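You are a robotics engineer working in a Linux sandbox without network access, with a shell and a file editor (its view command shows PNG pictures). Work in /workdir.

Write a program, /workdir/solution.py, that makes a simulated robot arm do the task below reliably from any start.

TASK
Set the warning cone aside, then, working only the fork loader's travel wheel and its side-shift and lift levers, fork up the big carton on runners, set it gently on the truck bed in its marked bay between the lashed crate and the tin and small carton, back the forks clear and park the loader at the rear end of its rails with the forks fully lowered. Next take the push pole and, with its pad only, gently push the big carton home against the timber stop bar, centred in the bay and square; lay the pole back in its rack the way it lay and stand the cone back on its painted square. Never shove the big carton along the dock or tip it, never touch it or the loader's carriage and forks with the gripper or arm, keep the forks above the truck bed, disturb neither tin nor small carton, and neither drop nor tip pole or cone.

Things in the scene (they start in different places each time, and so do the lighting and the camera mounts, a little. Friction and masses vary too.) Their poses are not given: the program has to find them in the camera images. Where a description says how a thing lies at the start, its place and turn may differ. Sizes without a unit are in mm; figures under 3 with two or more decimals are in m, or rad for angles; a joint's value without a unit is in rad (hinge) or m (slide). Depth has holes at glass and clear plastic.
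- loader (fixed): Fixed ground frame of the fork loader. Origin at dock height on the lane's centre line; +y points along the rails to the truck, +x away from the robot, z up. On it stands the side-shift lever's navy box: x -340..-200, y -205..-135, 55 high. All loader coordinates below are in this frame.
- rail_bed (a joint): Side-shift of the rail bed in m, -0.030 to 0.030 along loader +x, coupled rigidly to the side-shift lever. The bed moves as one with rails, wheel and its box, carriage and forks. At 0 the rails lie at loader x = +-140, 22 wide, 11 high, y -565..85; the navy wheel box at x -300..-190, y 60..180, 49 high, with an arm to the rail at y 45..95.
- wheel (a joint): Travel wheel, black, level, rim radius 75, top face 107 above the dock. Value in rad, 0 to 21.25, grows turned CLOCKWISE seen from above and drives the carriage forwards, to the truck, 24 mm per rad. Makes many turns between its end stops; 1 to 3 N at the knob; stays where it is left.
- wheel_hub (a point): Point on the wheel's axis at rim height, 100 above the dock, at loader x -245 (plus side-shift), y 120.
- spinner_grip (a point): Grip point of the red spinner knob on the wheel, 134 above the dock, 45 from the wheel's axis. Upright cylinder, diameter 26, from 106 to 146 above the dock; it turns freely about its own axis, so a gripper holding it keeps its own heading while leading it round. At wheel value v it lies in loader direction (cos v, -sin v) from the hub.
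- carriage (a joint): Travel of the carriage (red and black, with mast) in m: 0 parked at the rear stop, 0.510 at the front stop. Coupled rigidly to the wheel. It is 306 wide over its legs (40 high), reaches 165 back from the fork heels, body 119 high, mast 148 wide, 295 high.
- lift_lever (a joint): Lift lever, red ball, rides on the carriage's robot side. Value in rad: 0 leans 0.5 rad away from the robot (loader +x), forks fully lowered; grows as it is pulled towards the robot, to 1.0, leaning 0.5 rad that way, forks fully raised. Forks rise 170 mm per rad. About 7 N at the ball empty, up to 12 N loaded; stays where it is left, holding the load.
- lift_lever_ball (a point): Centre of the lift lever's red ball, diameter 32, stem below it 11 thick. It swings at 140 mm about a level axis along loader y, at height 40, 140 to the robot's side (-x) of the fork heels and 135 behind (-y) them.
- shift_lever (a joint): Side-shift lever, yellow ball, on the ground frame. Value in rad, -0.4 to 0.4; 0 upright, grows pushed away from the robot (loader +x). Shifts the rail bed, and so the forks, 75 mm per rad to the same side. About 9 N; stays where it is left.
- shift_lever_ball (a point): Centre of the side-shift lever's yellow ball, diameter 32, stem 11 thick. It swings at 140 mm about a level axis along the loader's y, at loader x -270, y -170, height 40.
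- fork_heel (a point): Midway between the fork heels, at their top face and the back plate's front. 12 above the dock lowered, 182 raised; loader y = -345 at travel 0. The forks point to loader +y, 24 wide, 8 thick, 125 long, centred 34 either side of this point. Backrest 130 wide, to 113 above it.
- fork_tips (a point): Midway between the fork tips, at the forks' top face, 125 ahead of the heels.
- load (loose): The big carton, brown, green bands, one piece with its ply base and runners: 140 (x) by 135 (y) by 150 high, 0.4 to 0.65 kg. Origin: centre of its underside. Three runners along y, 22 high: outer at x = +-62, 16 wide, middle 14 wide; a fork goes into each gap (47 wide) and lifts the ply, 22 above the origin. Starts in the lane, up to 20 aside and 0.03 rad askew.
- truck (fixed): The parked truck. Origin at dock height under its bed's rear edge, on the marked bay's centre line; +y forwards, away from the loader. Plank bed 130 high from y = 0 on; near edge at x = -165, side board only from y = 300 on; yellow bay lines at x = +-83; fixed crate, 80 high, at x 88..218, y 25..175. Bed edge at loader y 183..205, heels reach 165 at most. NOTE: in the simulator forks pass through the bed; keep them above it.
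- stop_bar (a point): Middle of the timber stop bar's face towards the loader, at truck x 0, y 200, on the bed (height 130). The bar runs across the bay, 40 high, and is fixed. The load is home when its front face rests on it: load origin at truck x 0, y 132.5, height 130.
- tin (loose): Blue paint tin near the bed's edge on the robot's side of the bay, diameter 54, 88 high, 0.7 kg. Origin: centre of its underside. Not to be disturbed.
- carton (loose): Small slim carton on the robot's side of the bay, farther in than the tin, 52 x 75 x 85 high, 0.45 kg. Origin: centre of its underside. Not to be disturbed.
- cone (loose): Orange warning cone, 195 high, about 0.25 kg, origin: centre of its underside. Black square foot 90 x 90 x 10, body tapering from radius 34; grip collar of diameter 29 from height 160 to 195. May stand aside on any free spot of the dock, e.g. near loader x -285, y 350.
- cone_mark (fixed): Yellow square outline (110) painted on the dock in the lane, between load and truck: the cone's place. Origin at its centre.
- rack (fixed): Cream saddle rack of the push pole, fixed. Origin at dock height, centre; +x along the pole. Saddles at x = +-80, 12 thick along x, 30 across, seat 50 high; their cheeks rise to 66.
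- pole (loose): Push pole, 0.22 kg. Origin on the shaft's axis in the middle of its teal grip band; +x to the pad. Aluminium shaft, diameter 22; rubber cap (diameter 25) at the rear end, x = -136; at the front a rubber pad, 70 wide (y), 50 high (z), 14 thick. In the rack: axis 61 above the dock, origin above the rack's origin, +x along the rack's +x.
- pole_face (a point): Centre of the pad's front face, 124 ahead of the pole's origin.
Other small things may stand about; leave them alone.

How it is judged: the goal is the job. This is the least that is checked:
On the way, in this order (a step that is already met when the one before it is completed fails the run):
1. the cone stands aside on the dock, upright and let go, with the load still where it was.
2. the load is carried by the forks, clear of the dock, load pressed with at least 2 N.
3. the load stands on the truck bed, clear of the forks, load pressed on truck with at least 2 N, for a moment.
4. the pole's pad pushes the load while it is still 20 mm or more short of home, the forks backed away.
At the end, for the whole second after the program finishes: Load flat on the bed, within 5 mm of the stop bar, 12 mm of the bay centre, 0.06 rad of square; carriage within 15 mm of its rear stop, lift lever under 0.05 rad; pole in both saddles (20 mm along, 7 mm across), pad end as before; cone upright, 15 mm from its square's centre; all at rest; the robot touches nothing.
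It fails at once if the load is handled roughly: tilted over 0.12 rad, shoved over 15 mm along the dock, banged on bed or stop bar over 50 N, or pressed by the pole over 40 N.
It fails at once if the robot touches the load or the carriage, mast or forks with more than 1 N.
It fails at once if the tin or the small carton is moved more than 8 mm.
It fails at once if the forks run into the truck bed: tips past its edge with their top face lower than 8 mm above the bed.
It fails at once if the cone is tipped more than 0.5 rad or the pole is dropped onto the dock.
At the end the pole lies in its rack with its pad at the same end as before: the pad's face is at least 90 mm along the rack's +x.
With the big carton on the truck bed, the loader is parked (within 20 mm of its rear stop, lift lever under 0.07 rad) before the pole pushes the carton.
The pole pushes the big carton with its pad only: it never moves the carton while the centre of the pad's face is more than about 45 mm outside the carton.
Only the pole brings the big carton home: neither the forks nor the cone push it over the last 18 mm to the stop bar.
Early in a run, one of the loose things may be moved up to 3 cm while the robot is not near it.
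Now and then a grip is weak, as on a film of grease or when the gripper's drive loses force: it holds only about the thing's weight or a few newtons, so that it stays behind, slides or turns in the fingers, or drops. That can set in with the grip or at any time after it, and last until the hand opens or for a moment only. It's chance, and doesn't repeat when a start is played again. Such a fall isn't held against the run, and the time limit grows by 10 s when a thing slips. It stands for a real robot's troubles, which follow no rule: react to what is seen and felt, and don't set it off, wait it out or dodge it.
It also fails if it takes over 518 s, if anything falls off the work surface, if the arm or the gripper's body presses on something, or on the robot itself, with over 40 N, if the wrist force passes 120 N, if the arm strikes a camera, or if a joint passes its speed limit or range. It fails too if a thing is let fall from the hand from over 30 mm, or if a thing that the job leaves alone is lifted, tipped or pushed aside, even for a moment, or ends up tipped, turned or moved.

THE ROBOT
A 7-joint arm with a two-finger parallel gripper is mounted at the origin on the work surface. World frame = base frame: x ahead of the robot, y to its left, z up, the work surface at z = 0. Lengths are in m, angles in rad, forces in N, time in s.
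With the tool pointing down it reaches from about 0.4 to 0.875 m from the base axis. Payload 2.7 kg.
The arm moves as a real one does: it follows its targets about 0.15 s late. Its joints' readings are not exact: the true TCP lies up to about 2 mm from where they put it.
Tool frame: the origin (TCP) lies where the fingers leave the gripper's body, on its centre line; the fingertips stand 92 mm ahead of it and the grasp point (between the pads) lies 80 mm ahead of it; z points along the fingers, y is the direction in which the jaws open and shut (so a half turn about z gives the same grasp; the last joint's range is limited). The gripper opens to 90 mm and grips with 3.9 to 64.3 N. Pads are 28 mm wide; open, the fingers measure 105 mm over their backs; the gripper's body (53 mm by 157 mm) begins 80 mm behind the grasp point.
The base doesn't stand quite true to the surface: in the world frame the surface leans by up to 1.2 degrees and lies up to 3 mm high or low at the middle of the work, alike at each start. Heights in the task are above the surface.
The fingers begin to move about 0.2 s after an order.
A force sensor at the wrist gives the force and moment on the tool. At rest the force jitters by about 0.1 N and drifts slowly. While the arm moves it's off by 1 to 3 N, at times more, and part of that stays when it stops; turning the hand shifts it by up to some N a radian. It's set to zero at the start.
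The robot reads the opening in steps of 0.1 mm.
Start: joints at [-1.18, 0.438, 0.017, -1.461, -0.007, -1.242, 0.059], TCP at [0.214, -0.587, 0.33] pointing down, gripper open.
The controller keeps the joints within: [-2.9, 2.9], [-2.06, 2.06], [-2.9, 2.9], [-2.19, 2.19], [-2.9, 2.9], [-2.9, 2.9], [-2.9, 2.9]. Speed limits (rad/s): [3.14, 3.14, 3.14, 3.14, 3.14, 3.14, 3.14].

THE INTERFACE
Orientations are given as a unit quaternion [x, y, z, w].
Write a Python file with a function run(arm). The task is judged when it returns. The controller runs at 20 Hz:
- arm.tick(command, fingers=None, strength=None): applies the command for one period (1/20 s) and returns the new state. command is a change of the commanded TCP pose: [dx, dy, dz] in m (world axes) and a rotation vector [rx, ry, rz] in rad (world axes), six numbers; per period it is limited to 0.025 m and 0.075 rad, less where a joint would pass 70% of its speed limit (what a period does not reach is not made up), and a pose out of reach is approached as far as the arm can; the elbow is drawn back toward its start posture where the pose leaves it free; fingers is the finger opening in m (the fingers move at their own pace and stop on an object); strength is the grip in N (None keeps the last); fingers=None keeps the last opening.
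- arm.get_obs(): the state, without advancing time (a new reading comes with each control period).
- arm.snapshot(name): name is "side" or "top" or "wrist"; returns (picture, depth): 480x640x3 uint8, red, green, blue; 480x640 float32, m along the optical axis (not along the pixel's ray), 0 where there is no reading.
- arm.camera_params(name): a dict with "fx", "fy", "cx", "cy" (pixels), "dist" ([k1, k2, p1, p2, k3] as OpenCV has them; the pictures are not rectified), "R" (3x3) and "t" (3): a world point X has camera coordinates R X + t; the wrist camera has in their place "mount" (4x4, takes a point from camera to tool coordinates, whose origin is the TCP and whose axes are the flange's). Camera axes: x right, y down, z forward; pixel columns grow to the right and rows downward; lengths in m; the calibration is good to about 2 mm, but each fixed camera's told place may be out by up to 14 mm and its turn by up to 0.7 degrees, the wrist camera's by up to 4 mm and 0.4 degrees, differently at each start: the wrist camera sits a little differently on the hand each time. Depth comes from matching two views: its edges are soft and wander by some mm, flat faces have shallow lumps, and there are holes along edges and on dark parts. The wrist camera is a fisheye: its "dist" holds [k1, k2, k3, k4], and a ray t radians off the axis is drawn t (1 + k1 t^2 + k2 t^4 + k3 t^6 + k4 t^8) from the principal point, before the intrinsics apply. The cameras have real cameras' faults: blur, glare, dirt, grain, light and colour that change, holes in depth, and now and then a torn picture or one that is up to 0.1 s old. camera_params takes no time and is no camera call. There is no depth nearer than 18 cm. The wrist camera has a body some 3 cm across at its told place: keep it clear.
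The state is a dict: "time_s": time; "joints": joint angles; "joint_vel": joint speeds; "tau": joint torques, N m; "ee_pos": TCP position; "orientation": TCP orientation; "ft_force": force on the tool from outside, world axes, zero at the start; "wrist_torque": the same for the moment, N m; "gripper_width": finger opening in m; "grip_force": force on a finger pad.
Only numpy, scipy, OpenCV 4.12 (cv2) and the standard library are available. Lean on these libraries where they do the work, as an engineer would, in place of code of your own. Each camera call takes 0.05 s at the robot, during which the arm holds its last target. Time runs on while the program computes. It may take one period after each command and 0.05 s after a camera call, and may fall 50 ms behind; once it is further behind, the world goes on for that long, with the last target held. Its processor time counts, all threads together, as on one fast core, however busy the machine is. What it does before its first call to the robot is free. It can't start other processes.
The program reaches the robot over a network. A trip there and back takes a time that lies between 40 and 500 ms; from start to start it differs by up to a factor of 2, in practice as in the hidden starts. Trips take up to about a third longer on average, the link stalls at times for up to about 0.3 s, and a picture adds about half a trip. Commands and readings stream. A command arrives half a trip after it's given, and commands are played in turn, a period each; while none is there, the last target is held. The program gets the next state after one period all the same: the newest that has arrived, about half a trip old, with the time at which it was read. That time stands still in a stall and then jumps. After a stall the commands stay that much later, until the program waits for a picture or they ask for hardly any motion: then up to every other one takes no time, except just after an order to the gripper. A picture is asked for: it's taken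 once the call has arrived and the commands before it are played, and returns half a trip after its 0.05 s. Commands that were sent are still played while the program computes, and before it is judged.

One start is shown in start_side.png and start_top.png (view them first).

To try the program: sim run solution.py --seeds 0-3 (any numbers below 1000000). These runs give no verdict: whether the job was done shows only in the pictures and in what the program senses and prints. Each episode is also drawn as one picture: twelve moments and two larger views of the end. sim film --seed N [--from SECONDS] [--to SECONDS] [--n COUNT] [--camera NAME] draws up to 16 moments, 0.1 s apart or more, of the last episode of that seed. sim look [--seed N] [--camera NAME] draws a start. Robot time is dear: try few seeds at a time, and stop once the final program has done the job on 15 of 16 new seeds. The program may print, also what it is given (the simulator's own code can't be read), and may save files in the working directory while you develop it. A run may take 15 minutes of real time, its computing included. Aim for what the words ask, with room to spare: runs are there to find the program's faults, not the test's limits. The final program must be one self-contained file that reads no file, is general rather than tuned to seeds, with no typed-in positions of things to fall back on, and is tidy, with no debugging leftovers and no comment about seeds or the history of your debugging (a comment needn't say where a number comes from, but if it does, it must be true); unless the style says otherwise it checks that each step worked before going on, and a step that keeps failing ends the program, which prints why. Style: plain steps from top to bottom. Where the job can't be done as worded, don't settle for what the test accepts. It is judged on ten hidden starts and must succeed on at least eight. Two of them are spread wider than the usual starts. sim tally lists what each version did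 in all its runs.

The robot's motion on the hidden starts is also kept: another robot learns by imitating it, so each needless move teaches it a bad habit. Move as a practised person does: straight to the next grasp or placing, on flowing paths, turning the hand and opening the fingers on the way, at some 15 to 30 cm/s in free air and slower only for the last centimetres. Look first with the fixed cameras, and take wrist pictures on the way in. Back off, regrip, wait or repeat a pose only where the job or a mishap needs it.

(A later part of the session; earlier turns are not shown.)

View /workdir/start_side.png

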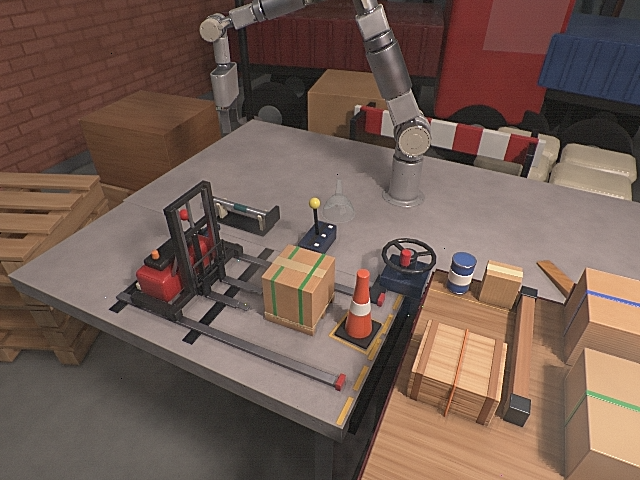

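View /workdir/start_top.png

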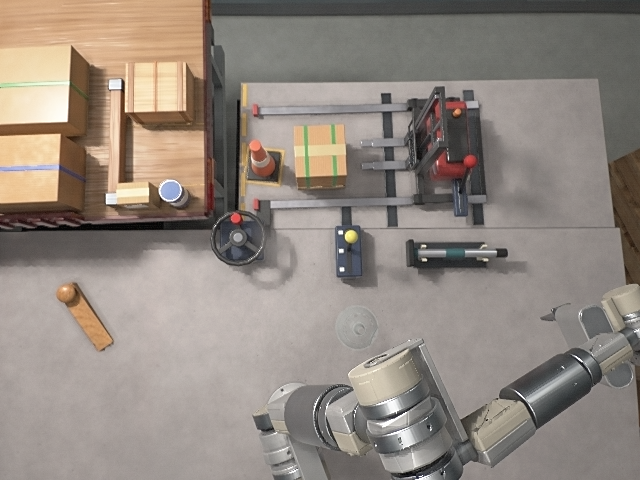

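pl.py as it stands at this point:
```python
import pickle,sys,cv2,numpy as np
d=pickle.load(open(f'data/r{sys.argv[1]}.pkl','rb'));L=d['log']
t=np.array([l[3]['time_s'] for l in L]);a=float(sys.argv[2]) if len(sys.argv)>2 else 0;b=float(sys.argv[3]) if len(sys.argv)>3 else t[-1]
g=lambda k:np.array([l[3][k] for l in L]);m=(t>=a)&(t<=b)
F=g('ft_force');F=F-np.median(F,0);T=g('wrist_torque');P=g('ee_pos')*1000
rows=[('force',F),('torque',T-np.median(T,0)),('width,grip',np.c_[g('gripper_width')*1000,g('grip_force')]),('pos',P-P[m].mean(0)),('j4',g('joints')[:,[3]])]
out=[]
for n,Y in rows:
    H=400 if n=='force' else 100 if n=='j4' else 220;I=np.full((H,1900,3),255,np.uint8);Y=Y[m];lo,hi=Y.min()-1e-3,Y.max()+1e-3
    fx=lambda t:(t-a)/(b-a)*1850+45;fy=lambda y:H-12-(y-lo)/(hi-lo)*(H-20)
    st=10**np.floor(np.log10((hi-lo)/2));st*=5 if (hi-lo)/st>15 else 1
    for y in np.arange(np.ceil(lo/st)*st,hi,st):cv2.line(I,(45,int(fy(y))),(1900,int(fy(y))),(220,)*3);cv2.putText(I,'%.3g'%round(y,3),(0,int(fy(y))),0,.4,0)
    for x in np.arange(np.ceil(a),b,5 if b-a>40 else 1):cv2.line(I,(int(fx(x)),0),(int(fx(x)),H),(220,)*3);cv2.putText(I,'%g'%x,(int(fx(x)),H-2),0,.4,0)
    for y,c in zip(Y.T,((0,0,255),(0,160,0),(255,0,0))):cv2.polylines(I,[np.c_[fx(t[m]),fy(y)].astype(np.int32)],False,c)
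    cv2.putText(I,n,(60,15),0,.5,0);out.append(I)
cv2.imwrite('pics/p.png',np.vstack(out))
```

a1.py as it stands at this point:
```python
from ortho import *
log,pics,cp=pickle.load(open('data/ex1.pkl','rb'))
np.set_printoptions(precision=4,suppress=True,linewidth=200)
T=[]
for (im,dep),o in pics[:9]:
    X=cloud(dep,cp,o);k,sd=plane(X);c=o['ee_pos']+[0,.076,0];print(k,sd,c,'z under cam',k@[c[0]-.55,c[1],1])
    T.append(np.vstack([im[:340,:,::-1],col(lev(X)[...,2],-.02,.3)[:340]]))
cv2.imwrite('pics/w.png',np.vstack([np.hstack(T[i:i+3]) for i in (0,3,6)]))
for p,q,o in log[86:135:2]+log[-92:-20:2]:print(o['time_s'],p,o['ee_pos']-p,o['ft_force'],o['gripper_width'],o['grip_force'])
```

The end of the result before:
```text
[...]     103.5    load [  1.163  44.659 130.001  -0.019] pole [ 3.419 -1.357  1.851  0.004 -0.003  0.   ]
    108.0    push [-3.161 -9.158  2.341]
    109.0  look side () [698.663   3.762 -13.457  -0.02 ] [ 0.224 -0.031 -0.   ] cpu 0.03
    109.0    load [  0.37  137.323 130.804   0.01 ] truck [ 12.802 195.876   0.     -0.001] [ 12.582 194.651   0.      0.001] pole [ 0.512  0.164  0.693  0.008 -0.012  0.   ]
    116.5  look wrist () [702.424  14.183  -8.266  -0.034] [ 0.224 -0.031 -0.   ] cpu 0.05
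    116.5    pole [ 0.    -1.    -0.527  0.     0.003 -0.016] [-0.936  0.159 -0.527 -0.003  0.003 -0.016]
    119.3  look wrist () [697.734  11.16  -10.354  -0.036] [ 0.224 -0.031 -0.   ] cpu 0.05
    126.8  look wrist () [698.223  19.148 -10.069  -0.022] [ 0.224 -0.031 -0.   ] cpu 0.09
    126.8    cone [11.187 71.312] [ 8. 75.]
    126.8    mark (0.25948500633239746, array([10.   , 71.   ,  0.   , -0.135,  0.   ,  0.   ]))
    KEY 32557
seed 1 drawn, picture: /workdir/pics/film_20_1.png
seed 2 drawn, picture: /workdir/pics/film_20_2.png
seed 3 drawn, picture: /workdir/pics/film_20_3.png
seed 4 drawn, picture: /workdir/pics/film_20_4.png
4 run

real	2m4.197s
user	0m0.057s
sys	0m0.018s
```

```bash
cd /workdir; cat > rp.py <<'E'
import pickle,numpy as np,cv2,solution as S
from scipy.spatial.transform import Rotation as R
np.set_printoptions(precision=3,suppress=True,linewidth=220)
class A:
    def __init__(s,d):s.d=d;s.i=0
    def camera_params(s,n):return s.d['cams'][n]
    def snapshot(s,n):
        while s.d['pics'][s.i][0]!=n:s.i+=1
        return s.d['pics'][s.i][1]
    def get_obs(s):return s.d['pics'][s.i][2]
def views(seed,names=('side','wrist','top'),t0=0,t1=999):
    d=pickle.load(open(f'data/r{seed}.pkl','rb'));a=A(d);sc=S.Scene(a)
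    for i,n,c,pre,fr,j,_ in d['looks'][2:]:
        t=d['pics'][i][2]['time_s']
        if n in names and t0<=t<=t1:
            a.i=i;sh=sc.cameras[n].capture();P,_=sc.levelled(sh);sc.joints=j.copy();sc.frames[n]=fr;sc.pic=d['pics'][i][1]
            yield t,n,S.View(sh[0],S.into(fr,P)),sc
def plot(P,C,ax,r0,r1,k=2):
    w,h=int((r0[1]-r0[0])*k),int((r1[1]-r1[0])*k);I=np.full((h,w,3),255,np.uint8)
    for a in range(-600,600,20):
        c=(220,220,220) if a%100 else (255,100,100);u,v=int((a-r0[0])*k),int((r1[1]-a)*k)
        cv2.line(I,(u,0),(u,h),c);cv2.line(I,(0,v),(w,v),c)
        if a%100==0:cv2.putText(I,str(a),(u,12),0,.4,0);cv2.putText(I,str(a),(0,v),0,.4,0)
    u=((P[:,ax[0]]-r0[0])*k).astype(int);v=((r1[1]-P[:,ax[1]])*k).astype(int);g=(u>=0)&(u<w)&(v>=0)&(v<h);I[v[g],u[g]]=C[g][:,::-1]*.6
    return I
E
cat > a4.py <<'E'
from rp import *
o=[]
for s,t in ((1,57),(1,64),(1,77.5),(2,100.5),(3,104.8)):
  for t,n,v,sc in views(s,('side',),t-1,t+1):
    P=S.into(sc.truck,v.points);m=(abs(P[:,0])<80)&(P[:,2]>135);k=P[:,2]>222
    o.append(np.vstack([plot(P[m],v.colours[m],(1,2),(-60,220) ,(120,330),1.38),plot(P[k],v.colours[k],(1,0),(-60,220),(-110,110),1.38),cv2.resize(sc.pic[0][180:373,340:533,::-1],(386,386))]))
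cv2.imwrite('pics/w.png',np.hstack(o))
for s in range(5):
    L=pickle.load(open(f'data/r{s}.pkl','rb'))['log'];g=np.array([l[3]['grip_force'] for l in L]);from scipy import ndimage
    lab,n=ndimage.label(g>.3);print(s,[(round(g[lab==i][3:-3].min()),round(g[lab==i].max())) for i in range(1,n+1) if (lab==i).sum()>7])
E
python3 a4.py; python3 pl.py 2
```

View /workdir/pics/w.png

View /workdir/pics/p.png

```text
0 [(20, 20), (20, 20), (20, 20), (20, 20), (20, 20), (20, 20), (20, 20), (20, 20), (20, 20), (25, 25), (20, 20)]
1 [(15, 15), (13, 13), (16, 16), (13, 13), (13, 13), (16, 16), (13, 13), (16, 16)]
2 [(15, 16), (13, 13), (16, 16), (13, 13), (13, 13), (16, 16), (13, 13), (16, 16), (13, 13), (25, 25), (15, 15)]
3 [(15, 15), (13, 13), (16, 16), (13, 13), (13, 13), (16, 17), (13, 13), (16, 16), (13, 13), (25, 25), (15, 15)]
4 [(15, 15), (13, 13), (16, 16), (13, 13), (13, 13), (16, 16), (13, 13), (16, 16), (13, 13), (25, 25), (15, 15)]
```

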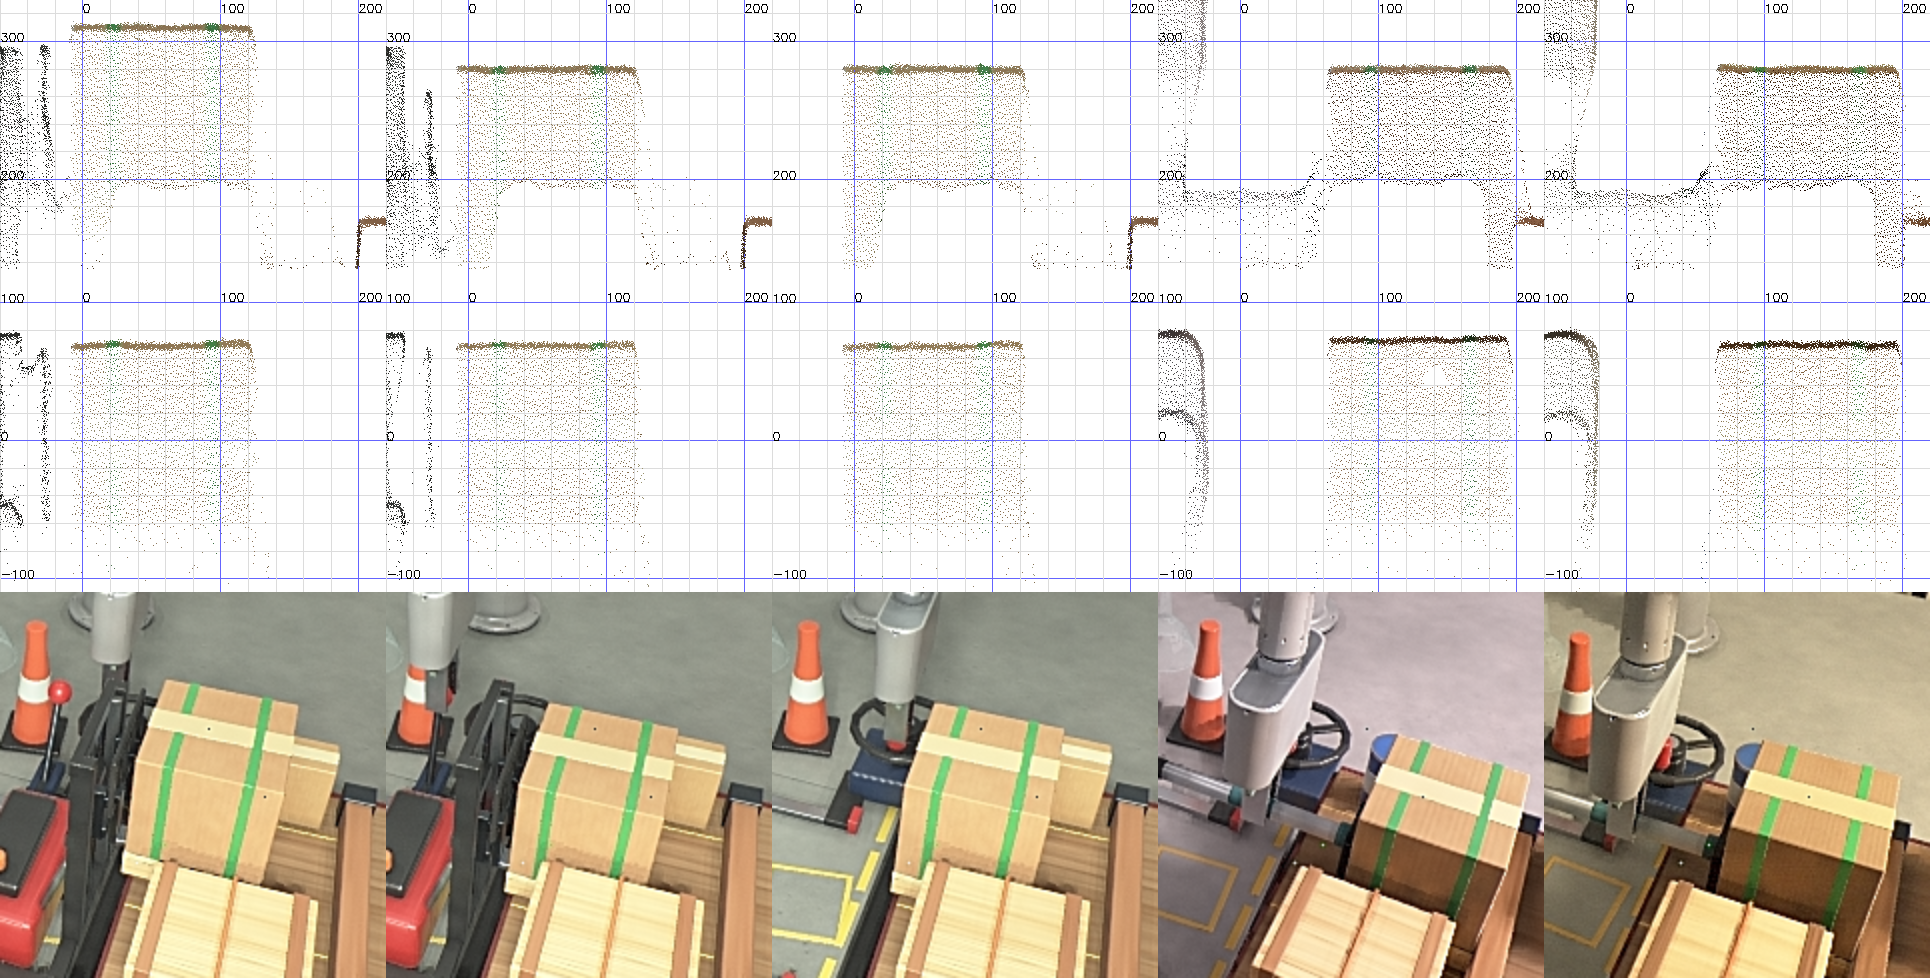

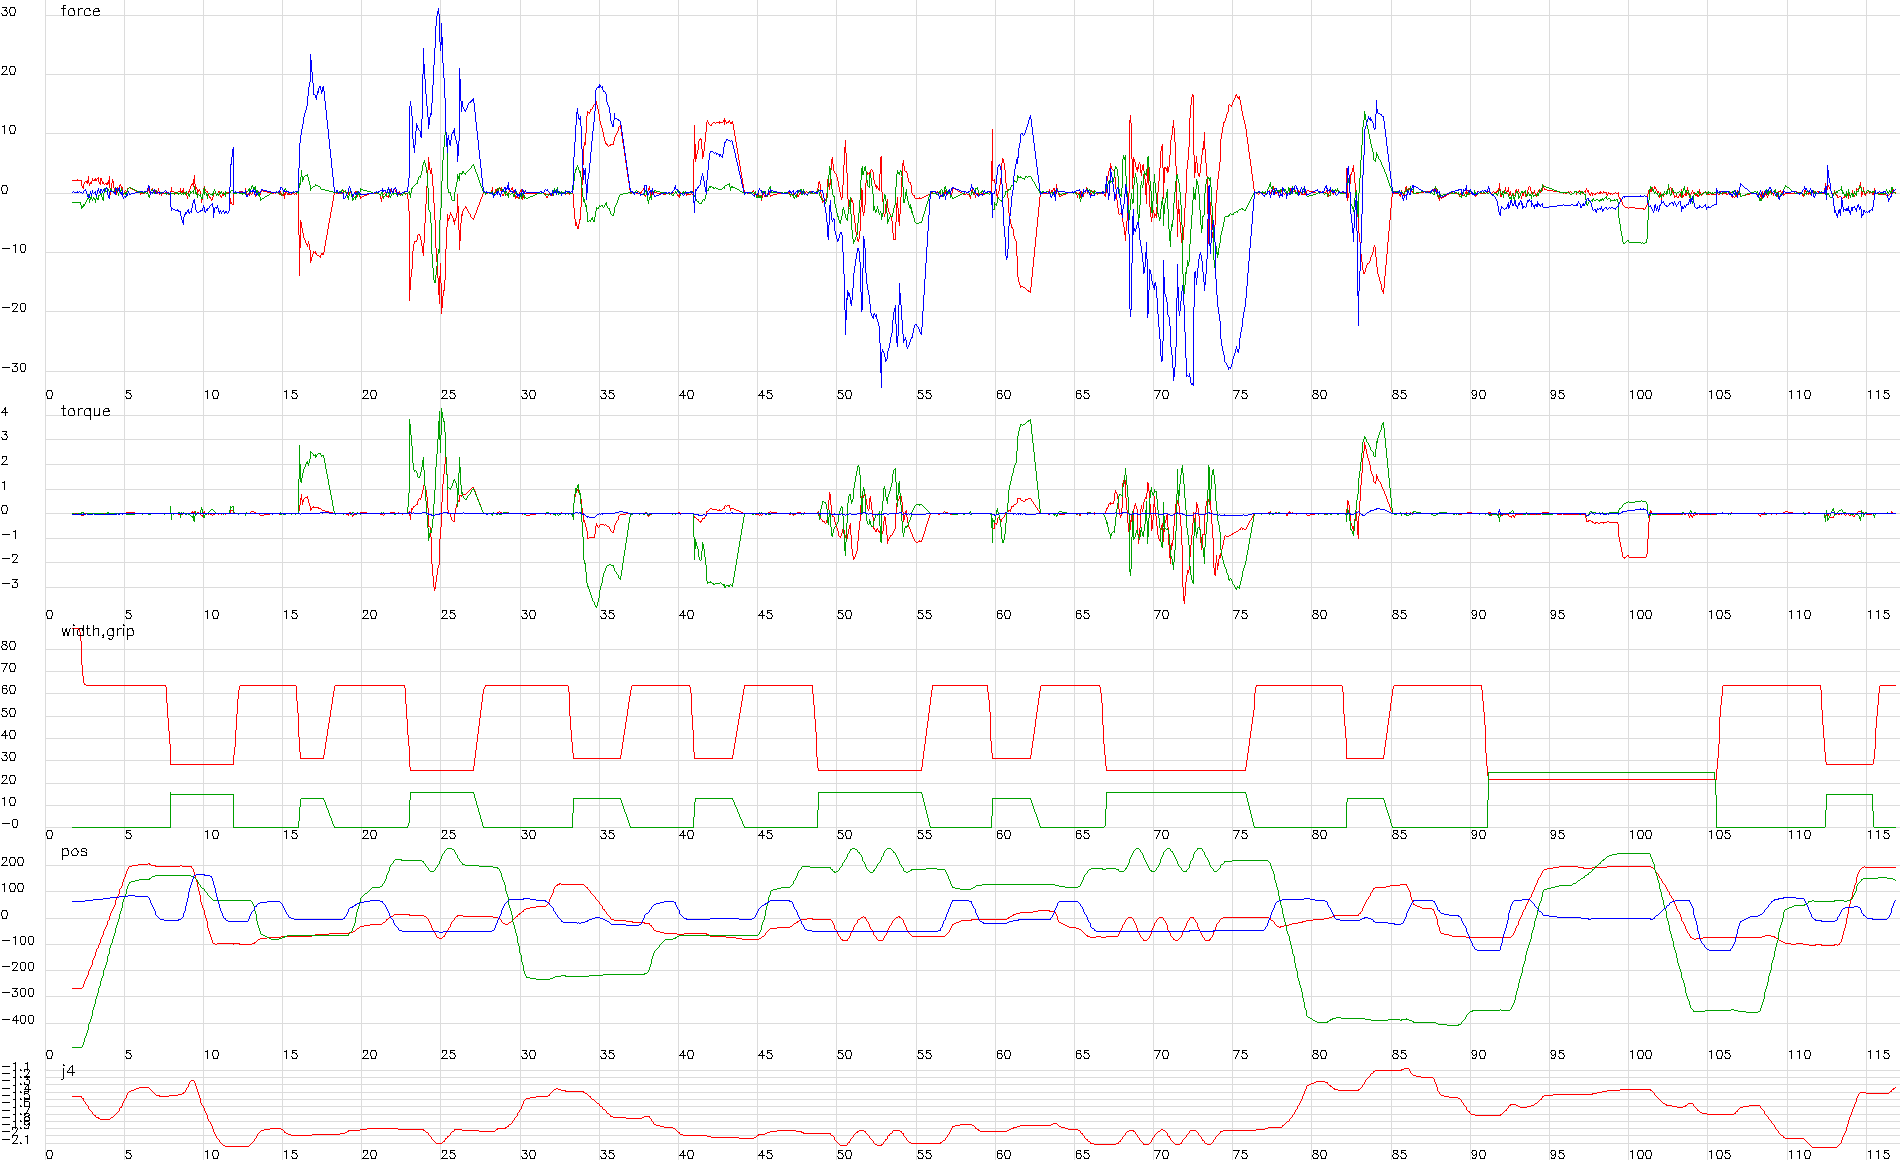

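```bash
cd /workdir; cat > a5.py <<'E'
from rp import *
from scipy.optimize import least_squares
O=[l[3] for s in range(5) for l in pickle.load(open(f'data/r{s}.pkl','rb'))['log'][::5]]
q=np.array([o['joints'] for o in O]);P=np.array([o['ee_pos'] for o in O])*1000;m=q[:,3]<-1.6;r=np.hypot(P[m,0],P[m,1]);z=P[m,2]-80;j=q[m,3]+2.19
f=least_squares(lambda c:np.hypot(r,z-c[0])-c[1]-c[2]*j-c[3]*j*j,[0,430,400,0]);print(f.x,f.fun.std(),q.min(0),q.max(0))
for z in (15,60,134,175,250):print(z,np.sqrt(f.x[1]**2-(z-f.x[0])**2))
E
python3 a5.py
```

```text
[-54.022 427.947 407.976 -36.381] 5.942310372144333 [-1.18  -0.077 -0.34  -2.165 -0.224 -1.478 -2.524] [ 0.741  0.81   0.482 -1.     0.119 -0.719  0.059]
15 422.34406832267626
60 412.47726592617875
134 384.42967865260334
175 361.5070400268701
250 301.1793121823486
```

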